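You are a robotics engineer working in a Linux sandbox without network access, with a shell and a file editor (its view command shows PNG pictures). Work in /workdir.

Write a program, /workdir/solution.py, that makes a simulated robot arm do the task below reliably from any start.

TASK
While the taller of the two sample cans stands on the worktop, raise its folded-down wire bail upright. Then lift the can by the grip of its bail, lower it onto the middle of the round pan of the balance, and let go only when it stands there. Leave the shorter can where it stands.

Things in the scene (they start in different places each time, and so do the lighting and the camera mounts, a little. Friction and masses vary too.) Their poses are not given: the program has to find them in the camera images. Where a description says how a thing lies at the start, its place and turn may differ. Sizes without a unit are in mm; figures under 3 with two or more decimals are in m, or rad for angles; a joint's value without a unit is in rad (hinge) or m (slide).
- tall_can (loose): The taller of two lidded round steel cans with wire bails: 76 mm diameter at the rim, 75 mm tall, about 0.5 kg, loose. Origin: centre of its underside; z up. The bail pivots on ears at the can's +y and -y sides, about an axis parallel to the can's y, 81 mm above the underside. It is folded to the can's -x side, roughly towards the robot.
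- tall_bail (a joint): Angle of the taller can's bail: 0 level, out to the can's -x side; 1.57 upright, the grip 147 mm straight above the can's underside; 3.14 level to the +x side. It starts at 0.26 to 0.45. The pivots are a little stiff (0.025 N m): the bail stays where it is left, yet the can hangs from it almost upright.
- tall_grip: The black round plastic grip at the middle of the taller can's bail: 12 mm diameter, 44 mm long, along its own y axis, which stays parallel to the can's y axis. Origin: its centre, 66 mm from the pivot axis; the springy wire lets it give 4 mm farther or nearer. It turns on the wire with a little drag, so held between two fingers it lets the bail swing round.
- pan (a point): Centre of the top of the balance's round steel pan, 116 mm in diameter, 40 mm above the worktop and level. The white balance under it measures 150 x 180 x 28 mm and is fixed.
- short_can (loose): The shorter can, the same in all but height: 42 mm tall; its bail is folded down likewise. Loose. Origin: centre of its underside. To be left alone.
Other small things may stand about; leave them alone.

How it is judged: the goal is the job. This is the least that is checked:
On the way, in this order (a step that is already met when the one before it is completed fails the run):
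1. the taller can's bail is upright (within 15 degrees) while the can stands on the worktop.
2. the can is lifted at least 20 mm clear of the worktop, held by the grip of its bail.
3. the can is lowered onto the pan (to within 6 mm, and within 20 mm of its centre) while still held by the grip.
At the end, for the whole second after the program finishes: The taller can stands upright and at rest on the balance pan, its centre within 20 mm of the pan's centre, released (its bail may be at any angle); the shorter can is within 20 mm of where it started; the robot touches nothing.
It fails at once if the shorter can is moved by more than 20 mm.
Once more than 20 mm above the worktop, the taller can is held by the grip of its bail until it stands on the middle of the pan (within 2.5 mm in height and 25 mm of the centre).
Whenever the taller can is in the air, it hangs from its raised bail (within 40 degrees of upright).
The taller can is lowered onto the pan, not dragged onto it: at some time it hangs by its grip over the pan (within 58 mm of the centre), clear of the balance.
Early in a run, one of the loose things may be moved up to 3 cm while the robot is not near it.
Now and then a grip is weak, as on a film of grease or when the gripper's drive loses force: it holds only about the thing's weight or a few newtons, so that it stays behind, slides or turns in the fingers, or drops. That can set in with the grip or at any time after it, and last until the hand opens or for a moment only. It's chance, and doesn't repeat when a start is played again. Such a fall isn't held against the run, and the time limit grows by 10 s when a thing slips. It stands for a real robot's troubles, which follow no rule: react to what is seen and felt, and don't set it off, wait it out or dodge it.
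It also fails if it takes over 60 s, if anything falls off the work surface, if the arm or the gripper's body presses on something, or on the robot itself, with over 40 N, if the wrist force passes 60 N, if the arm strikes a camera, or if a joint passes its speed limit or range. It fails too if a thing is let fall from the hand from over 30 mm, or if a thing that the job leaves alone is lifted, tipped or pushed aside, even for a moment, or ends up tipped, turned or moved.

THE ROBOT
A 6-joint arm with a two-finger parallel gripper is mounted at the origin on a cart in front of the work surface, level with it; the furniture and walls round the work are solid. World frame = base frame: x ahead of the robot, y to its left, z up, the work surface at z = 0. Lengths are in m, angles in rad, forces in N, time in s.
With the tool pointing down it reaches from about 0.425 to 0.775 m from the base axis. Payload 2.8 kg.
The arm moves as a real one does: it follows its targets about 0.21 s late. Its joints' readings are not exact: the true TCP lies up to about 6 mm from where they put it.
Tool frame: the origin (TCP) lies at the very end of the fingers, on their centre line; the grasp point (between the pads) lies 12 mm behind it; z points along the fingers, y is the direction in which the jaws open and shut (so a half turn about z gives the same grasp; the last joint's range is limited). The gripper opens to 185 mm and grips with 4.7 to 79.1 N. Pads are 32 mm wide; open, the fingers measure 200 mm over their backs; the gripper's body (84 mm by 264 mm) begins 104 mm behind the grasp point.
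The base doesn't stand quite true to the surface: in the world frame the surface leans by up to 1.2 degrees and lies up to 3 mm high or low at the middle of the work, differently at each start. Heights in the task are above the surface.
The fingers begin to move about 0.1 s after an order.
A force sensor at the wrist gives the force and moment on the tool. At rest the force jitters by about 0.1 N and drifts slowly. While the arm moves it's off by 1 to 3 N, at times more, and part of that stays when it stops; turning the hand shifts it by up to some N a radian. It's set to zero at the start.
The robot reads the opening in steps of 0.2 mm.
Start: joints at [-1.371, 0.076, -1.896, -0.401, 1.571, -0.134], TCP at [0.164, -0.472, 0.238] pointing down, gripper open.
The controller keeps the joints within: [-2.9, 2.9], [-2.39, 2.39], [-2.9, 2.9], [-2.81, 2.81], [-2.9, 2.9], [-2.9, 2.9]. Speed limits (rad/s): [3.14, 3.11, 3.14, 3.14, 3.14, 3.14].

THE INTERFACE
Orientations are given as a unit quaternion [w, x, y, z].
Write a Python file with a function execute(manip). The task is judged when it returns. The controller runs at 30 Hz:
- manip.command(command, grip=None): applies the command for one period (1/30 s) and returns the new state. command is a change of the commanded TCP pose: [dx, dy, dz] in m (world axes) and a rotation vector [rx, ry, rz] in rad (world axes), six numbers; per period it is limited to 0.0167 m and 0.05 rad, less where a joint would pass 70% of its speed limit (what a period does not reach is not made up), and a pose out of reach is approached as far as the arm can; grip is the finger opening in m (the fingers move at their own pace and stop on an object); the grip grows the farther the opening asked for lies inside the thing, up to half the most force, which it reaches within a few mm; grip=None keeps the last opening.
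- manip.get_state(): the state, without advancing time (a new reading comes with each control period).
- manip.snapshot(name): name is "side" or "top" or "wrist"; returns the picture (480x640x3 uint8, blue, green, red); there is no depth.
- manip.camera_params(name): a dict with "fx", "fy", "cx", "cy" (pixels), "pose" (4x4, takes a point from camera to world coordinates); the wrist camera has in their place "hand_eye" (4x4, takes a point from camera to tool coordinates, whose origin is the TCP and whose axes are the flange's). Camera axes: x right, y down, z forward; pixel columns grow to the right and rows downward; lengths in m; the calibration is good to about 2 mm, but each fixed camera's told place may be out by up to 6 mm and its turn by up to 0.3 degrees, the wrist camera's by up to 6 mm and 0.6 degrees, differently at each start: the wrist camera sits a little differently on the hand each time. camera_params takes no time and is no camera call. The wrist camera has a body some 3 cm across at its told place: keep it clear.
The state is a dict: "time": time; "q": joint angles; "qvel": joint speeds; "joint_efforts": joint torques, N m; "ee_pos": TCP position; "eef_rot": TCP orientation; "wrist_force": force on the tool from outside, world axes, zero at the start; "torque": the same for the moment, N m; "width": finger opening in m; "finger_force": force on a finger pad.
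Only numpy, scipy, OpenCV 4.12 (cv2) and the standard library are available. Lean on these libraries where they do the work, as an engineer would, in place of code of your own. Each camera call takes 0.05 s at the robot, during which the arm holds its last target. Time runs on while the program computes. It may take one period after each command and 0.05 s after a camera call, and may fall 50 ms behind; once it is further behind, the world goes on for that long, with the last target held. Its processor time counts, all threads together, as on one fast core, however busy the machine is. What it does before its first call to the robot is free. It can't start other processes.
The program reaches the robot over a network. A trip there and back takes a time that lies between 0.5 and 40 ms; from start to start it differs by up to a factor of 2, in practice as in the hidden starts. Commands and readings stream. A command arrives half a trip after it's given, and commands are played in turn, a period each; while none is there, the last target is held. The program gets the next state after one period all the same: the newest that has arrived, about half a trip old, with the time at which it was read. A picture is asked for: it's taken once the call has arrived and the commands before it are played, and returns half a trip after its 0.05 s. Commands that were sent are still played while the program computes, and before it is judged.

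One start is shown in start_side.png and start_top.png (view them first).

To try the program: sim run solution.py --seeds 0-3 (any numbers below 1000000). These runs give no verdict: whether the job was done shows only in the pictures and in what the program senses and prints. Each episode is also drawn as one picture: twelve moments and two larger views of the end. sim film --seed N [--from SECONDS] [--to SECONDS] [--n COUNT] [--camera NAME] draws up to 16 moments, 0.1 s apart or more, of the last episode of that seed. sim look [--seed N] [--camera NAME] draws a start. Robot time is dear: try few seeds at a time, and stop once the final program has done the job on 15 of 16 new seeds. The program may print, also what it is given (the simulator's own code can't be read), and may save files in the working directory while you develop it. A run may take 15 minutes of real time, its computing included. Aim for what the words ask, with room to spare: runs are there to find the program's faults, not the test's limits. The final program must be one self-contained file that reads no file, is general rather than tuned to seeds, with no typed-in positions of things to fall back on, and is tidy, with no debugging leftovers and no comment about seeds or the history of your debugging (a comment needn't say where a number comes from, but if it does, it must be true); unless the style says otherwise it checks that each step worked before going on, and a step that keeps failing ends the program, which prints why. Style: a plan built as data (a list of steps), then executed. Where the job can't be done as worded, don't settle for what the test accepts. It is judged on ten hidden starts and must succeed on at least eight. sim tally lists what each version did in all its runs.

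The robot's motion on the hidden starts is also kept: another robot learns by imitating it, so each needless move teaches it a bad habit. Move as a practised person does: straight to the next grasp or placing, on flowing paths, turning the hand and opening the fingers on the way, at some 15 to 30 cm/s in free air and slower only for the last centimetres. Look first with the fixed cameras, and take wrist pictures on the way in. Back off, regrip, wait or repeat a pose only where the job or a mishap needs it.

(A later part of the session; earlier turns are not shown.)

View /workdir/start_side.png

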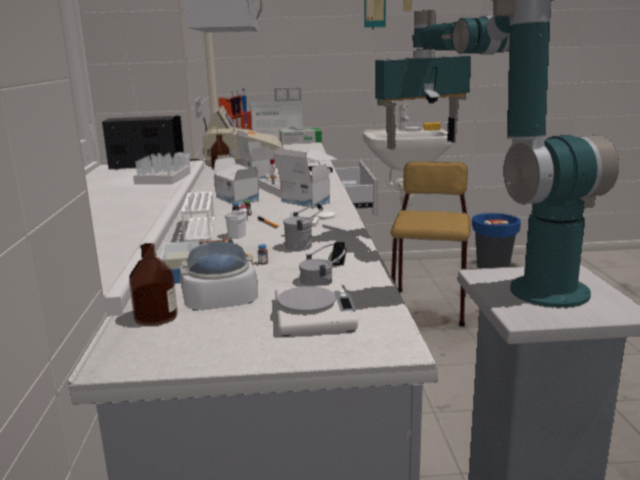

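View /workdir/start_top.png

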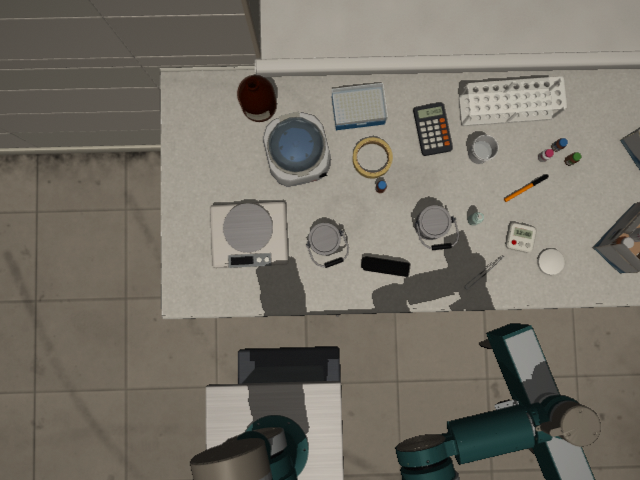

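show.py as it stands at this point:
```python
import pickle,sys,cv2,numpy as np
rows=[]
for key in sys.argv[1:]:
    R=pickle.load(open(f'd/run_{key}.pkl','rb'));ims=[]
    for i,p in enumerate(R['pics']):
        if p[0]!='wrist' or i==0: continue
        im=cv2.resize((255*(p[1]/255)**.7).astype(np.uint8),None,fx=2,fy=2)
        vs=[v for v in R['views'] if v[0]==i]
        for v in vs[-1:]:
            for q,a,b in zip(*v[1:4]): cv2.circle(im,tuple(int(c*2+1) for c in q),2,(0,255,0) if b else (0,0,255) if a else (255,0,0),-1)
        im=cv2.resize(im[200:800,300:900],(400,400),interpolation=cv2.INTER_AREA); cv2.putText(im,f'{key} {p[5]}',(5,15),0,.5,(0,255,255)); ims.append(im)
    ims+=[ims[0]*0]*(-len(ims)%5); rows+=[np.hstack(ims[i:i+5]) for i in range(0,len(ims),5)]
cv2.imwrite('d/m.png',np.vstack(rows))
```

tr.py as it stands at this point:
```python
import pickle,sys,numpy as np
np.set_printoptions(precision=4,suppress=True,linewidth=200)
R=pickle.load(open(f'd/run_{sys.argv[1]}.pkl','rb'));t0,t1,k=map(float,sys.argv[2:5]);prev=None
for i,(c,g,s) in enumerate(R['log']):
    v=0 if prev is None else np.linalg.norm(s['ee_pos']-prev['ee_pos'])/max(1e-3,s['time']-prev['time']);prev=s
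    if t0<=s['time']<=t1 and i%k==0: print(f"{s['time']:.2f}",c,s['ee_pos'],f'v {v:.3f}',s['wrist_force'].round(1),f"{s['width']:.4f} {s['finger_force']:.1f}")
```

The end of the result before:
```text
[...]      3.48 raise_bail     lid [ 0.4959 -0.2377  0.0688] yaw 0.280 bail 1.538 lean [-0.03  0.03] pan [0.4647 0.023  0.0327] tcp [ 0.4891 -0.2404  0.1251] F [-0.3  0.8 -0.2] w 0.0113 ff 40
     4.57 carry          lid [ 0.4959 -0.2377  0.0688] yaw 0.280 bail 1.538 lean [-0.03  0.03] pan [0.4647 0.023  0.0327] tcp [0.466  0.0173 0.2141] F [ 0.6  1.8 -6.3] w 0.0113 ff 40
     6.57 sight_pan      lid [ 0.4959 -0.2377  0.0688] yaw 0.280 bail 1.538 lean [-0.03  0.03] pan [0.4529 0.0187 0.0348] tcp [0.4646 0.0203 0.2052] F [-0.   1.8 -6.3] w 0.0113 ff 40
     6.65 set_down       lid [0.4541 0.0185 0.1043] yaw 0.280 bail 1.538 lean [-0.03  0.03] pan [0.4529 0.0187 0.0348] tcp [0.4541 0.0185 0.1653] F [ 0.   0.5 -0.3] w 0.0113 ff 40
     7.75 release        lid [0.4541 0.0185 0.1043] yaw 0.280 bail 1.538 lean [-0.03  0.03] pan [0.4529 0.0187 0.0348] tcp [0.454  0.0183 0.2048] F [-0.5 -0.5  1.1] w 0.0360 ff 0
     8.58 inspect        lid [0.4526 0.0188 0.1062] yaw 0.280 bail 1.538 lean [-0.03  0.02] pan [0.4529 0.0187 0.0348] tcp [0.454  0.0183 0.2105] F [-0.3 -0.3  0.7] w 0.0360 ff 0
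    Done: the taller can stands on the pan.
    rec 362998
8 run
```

```bash
cd /workdir; python3 show.py 343065 374402; python3 tr.py 343065 1.5 3.0 1;  python3 tr.py 374402 2.6 4.0 2; sim film --seed 3 --from 1.7 --to 2.8 --n 12 --camera wrist
```

View /workdir/d/m.png

View /workdir/pics/part_3_0.png

```text
1.51 [ 0.3126 -0.35    0.17  ] [ 0.2781 -0.3818  0.201 ] v 0.255 [-0.3 -0.3 -0.7] 0.0394 0.0
1.54 [ 0.3152 -0.3479  0.1645] [ 0.2841 -0.3771  0.1983] v 0.245 [ 0.3 -1.4 -0.4] 0.0377 0.0
1.57 [ 0.3173 -0.3461  0.1585] [ 0.2898 -0.3726  0.1951] v 0.236 [ 0.  -0.3  0.9] 0.0367 0.0
1.61 [ 0.3189 -0.3448  0.152 ] [ 0.2949 -0.3684  0.1916] v 0.226 [ 0.  -0.1  2. ] 0.0365 0.0
1.64 [ 0.3199 -0.344   0.1462] [ 0.2996 -0.3647  0.1876] v 0.215 [-0.1  0.4  0.7] 0.0362 0.0
1.68 [ 0.3205 -0.3436  0.1411] [ 0.3038 -0.3613  0.1833] v 0.208 [1.3 0.1 0.9] 0.0360 0.0
1.71 [ 0.3207 -0.3434  0.1367] [ 0.3075 -0.3583  0.1786] v 0.201 [1.5 0.5 1.3] 0.0360 0.0
1.74 [ 0.3208 -0.3433  0.1331] [ 0.3107 -0.3557  0.1735] v 0.196 [ 1.7 -0.8  1.2] 0.0360 0.0
1.77 [ 0.3208 -0.3433  0.1319] [ 0.3133 -0.3534  0.1682] v 0.192 [1.  0.3 0.4] 0.0360 0.0
1.89 [ 0.3207 -0.3421  0.1292] [ 0.3184 -0.3474  0.1502] v 0.168 [ 0.8 -0.3 -2.6] 0.0360 0.0
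1.93 [ 0.3207 -0.3411  0.1263] [ 0.319  -0.3463  0.1463] v 0.124 [ 0.4 -0.3 -1.8] 0.0360 0.0
1.96 [ 0.3206 -0.3404  0.1234] [ 0.3196 -0.3454  0.1433] v 0.096 [ 0.6 -0.6 -1.2] 0.0360 0.0
1.99 [ 0.3206 -0.3398  0.1205] [ 0.3201 -0.345   0.141 ] v 0.072 [ 0.1  0.4 -0.6] 0.0360 0.0
2.02 [ 0.3205 -0.3394  0.1175] [ 0.3207 -0.3447  0.139 ] v 0.061 [-0.5  0.1  0.2] 0.0360 0.0
2.06 [ 0.3205 -0.339   0.1146] [ 0.3211 -0.3443  0.1371] v 0.060 [-0.6 -0.1  0.3] 0.0360 0.0
2.09 [ 0.3205 -0.3386  0.1116] [ 0.3215 -0.3439  0.135 ] v 0.064 [-0.1 -0.3  0.5] 0.0360 0.0
2.12 [ 0.3205 -0.3383  0.1086] [ 0.3217 -0.3434  0.1327] v 0.071 [-0.2 -0.2  0.6] 0.0360 0.0
2.16 [ 0.3204 -0.3381  0.1056] [ 0.3218 -0.3429  0.1302] v 0.078 [-0.5 -0.1  0.1] 0.0360 0.0
2.19 [ 0.3204 -0.3379  0.1026] [ 0.3218 -0.3423  0.1275] v 0.082 [-0.2  0.3 -0.5] 0.0360 0.0
2.23 [ 0.3204 -0.3377  0.0996] [ 0.3219 -0.3418  0.1247] v 0.085 [ 0.2 -0.1  0.2] 0.0360 0.0
2.26 [ 0.3204 -0.3376  0.0966] [ 0.3219 -0.3414  0.1219] v 0.087 [ 0.7  0.2 -0.4] 0.0360 0.0
2.29 [ 0.3204 -0.3375  0.0936] [ 0.3219 -0.341   0.119 ] v 0.088 [ 0.5 -0.   0.2] 0.0360 0.0
2.33 [ 0.3204 -0.3374  0.0906] [ 0.3219 -0.3406  0.1161] v 0.088 [0.5 0.1 0.1] 0.0360 0.0
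2.36 [ 0.3204 -0.3373  0.0876] [ 0.3219 -0.3403  0.1131] v 0.089 [ 0.2  0.5 -0.3] 0.0360 0.0
2.39 [ 0.3204 -0.3373  0.0846] [ 0.3219 -0.34    0.1101] v 0.089 [-0.8 -0.   1.1] 0.0360 0.0
2.42 [ 0.3204 -0.3373  0.0817] [ 0.3219 -0.3398  0.1072] v 0.089 [ 0.  -0.5  0.7] 0.0360 0.0
2.46 [ 0.3204 -0.3372  0.0796] [ 0.3219 -0.3396  0.1042] v 0.090 [-0.5 -0.1  0.7] 0.0360 0.0
2.49 [ 0.3204 -0.3372  0.0783] [ 0.3219 -0.3395  0.1012] v 0.089 [-0.6 -0.6 -0.5] 0.0360 0.0
2.52 [ 0.3204 -0.3372  0.0778] [ 0.3219 -0.3393  0.0982] v 0.090 [-0.6 -0.2  0.3] 0.0360 0.1
2.56 [ 0.3204 -0.3372  0.0775] [ 0.3218 -0.3392  0.0953] v 0.088 [-0.4  0.   0.2] 0.0360 0.1
2.59 [ 0.3204 -0.3372  0.0775] [ 0.3217 -0.339   0.0925] v 0.085 [ 0.5 -0.3 -1.3] 0.0360 0.1
2.62 [ 0.3204 -0.3372  0.0775] [ 0.3216 -0.3387  0.0899] v 0.078 [ 0.8 -0.1 -1.3] 0.0360 0.1
2.66 [ 0.3204 -0.3372  0.0775] [ 0.3215 -0.3385  0.0877] v 0.067 [ 0.5  0.1 -1.2] 0.0360 0.1
2.77 [ 0.3204 -0.3372  0.0783] [ 0.3212 -0.3381  0.0826] v 0.044 [ 0.3 -0.2 -0.2] 0.0360 0.1
2.81 [ 0.3204 -0.3372  0.0798] [ 0.3211 -0.338   0.0817] v 0.025 [ 0.2 -0.1 -0.3] 0.0360 0.1
2.84 [ 0.3204 -0.3372  0.0822] [ 0.3211 -0.338   0.0811] v 0.019 [ 0.2 -0.1 -0. ] 0.0360 0.1
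2.88 [ 0.3204 -0.3372  0.0853] [ 0.3211 -0.3379  0.0807] v 0.014 [ 0.2 -0.5 -0.3] 0.0360 0.1
2.91 [ 0.3204 -0.3372  0.0892] [ 0.321  -0.3378  0.0805] v 0.007 [-0.2  0.2 -1.1] 0.0360 0.1
2.94 [ 0.3204 -0.3372  0.0938] [ 0.321  -0.3378  0.0805] v 0.001 [ 0.2 -0.4 -0.2] 0.0360 0.1
2.98 [ 0.3204 -0.3372  0.0993] [ 0.3209 -0.3376  0.0806] v 0.008 [ 0.9 -1.4  0.5] 0.0360 0.1
2.60 [ 0.4364 -0.0497  0.1621] [ 0.4231 -0.0946  0.1948] v 0.265 [ 1.2 -0.3  1.5] 0.0360 0.0
2.67 [ 0.4376 -0.0465  0.1527] [ 0.4283 -0.0805  0.1882] v 0.239 [1.4 0.9 1. ] 0.0360 0.0
2.73 [ 0.4378 -0.0458  0.1456] [ 0.4325 -0.069   0.1806] v 0.209 [ 2.2  1.1 -0.9] 0.0360 0.0
2.95 [ 0.4377 -0.0452  0.1427] [ 0.4373 -0.05    0.156 ] v 0.138 [ 0.2 -0.2 -1.6] 0.0360 0.0
3.02 [ 0.4376 -0.0444  0.1368] [ 0.4379 -0.0483  0.1528] v 0.047 [ 0.6 -0.2 -0.4] 0.0360 0.0
3.08 [ 0.4376 -0.0438  0.1308] [ 0.4388 -0.0475  0.1506] v 0.038 [ 1.1 -0.1  0.6] 0.0360 0.0
3.15 [ 0.4375 -0.0435  0.1248] [ 0.4393 -0.0468  0.1471] v 0.059 [1.  0.5 1.2] 0.0360 0.0
3.22 [ 0.4375 -0.0432  0.1188] [ 0.4391 -0.0461  0.1421] v 0.080 [ 1.3 -0.3  1.1] 0.0360 0.0
3.28 [ 0.4374 -0.043   0.1128] [ 0.4389 -0.0454  0.1366] v 0.084 [ 0.6 -0.7  0.2] 0.0360 0.0
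3.35 [ 0.4374 -0.0429  0.1068] [ 0.4388 -0.045   0.131 ] v 0.086 [1.  0.2 0.7] 0.0360 0.0
3.42 [ 0.4374 -0.0428  0.1008] [ 0.4388 -0.0446  0.1252] v 0.087 [0.4 0.1 0.9] 0.0360 0.0
3.48 [ 0.4374 -0.0427  0.0948] [ 0.4388 -0.0443  0.1193] v 0.089 [ 0.8 -0.4  0.1] 0.0360 0.0
3.55 [ 0.4374 -0.0427  0.0892] [ 0.4387 -0.0441  0.1134] v 0.089 [ 0.8 -1.4 -0.5] 0.0360 0.0
3.62 [ 0.4374 -0.0427  0.0864] [ 0.4388 -0.044   0.1074] v 0.089 [ 0.5 -0.9  0.8] 0.0360 0.1
3.68 [ 0.4374 -0.0427  0.0859] [ 0.4386 -0.0438  0.1015] v 0.089 [ 0.1 -0.2 -0. ] 0.0360 0.1
3.75 [ 0.4374 -0.0427  0.0859] [ 0.4381 -0.0437  0.0962] v 0.076 [ 0.6 -0.9 -0.3] 0.0360 0.1
3.91 [ 0.4374 -0.0427  0.0883] [ 0.4377 -0.0434  0.0895] v 0.022 [ 0.6 -0.3 -0.2] 0.0360 0.1
3.98 [ 0.4374 -0.0427  0.0937] [ 0.4378 -0.0434  0.0886] v 0.011 [ 0.8 -0.1  0. ] 0.0360 0.1
picture: /workdir/pics/part_1_3.png
```

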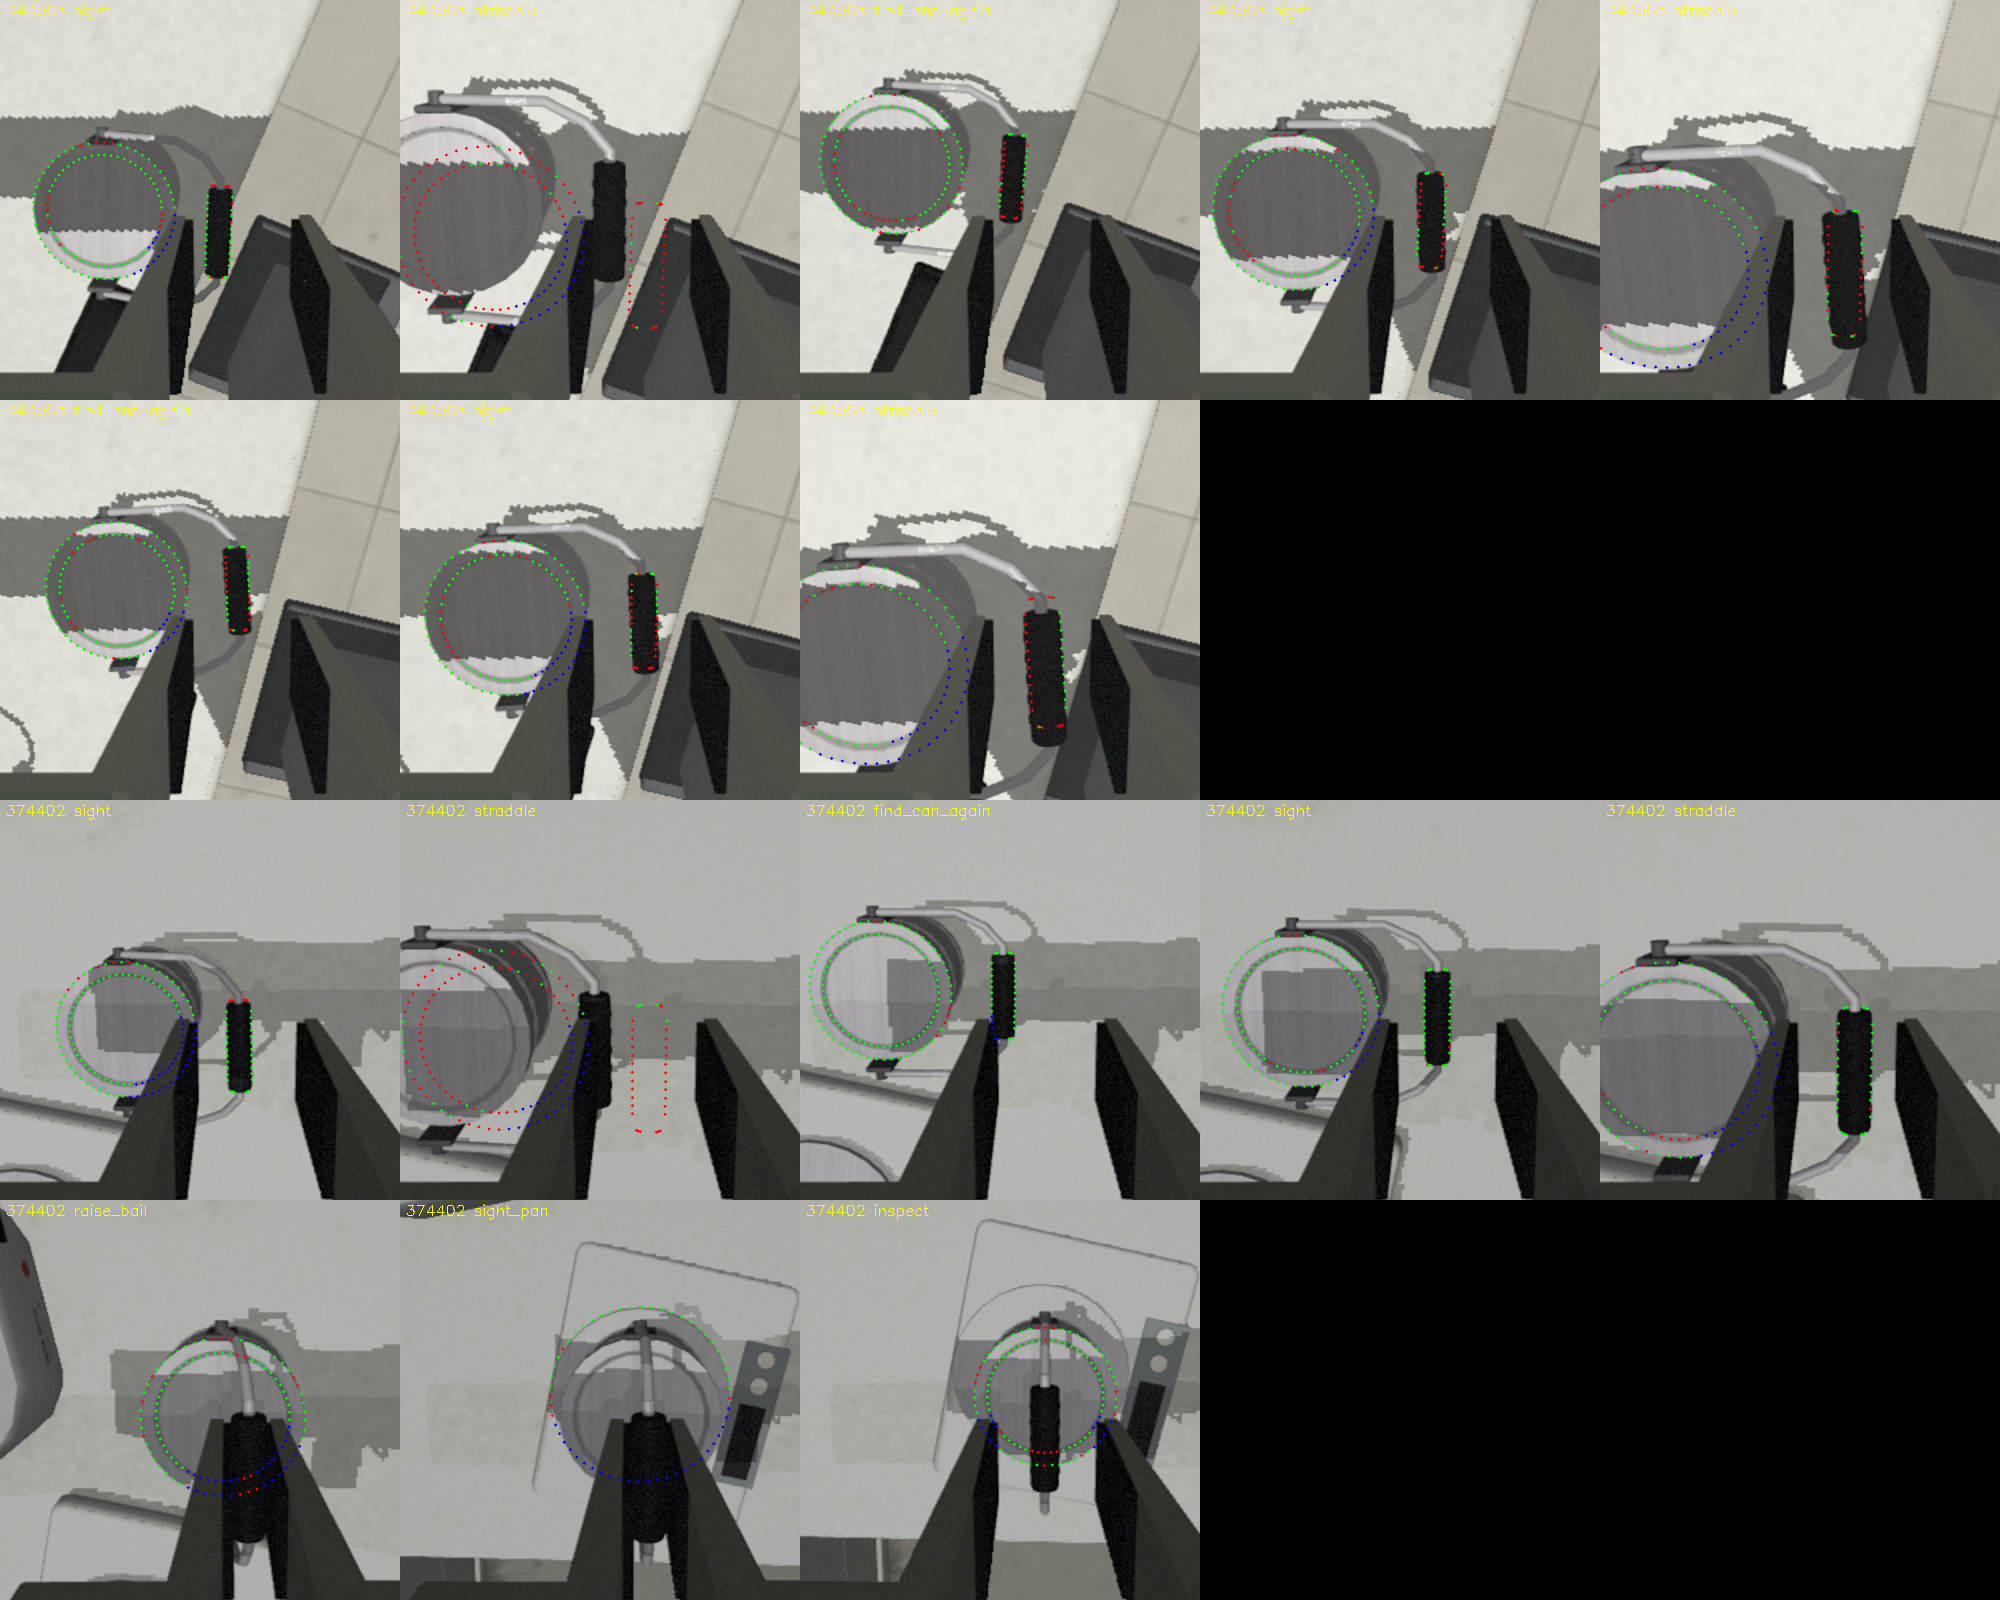

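```text
The path /workdir/pics/part_3_0.png does not exist. Please provide a valid path.
```

View /workdir/pics/part_1_3.png

```bash
cd /workdir; f=$(sim film --seed 6 --from 2.6 --to 3.8 --n 12 --camera wrist | awk '{print $2}'); cp $f d/f.png
```

View /workdir/d/f.png

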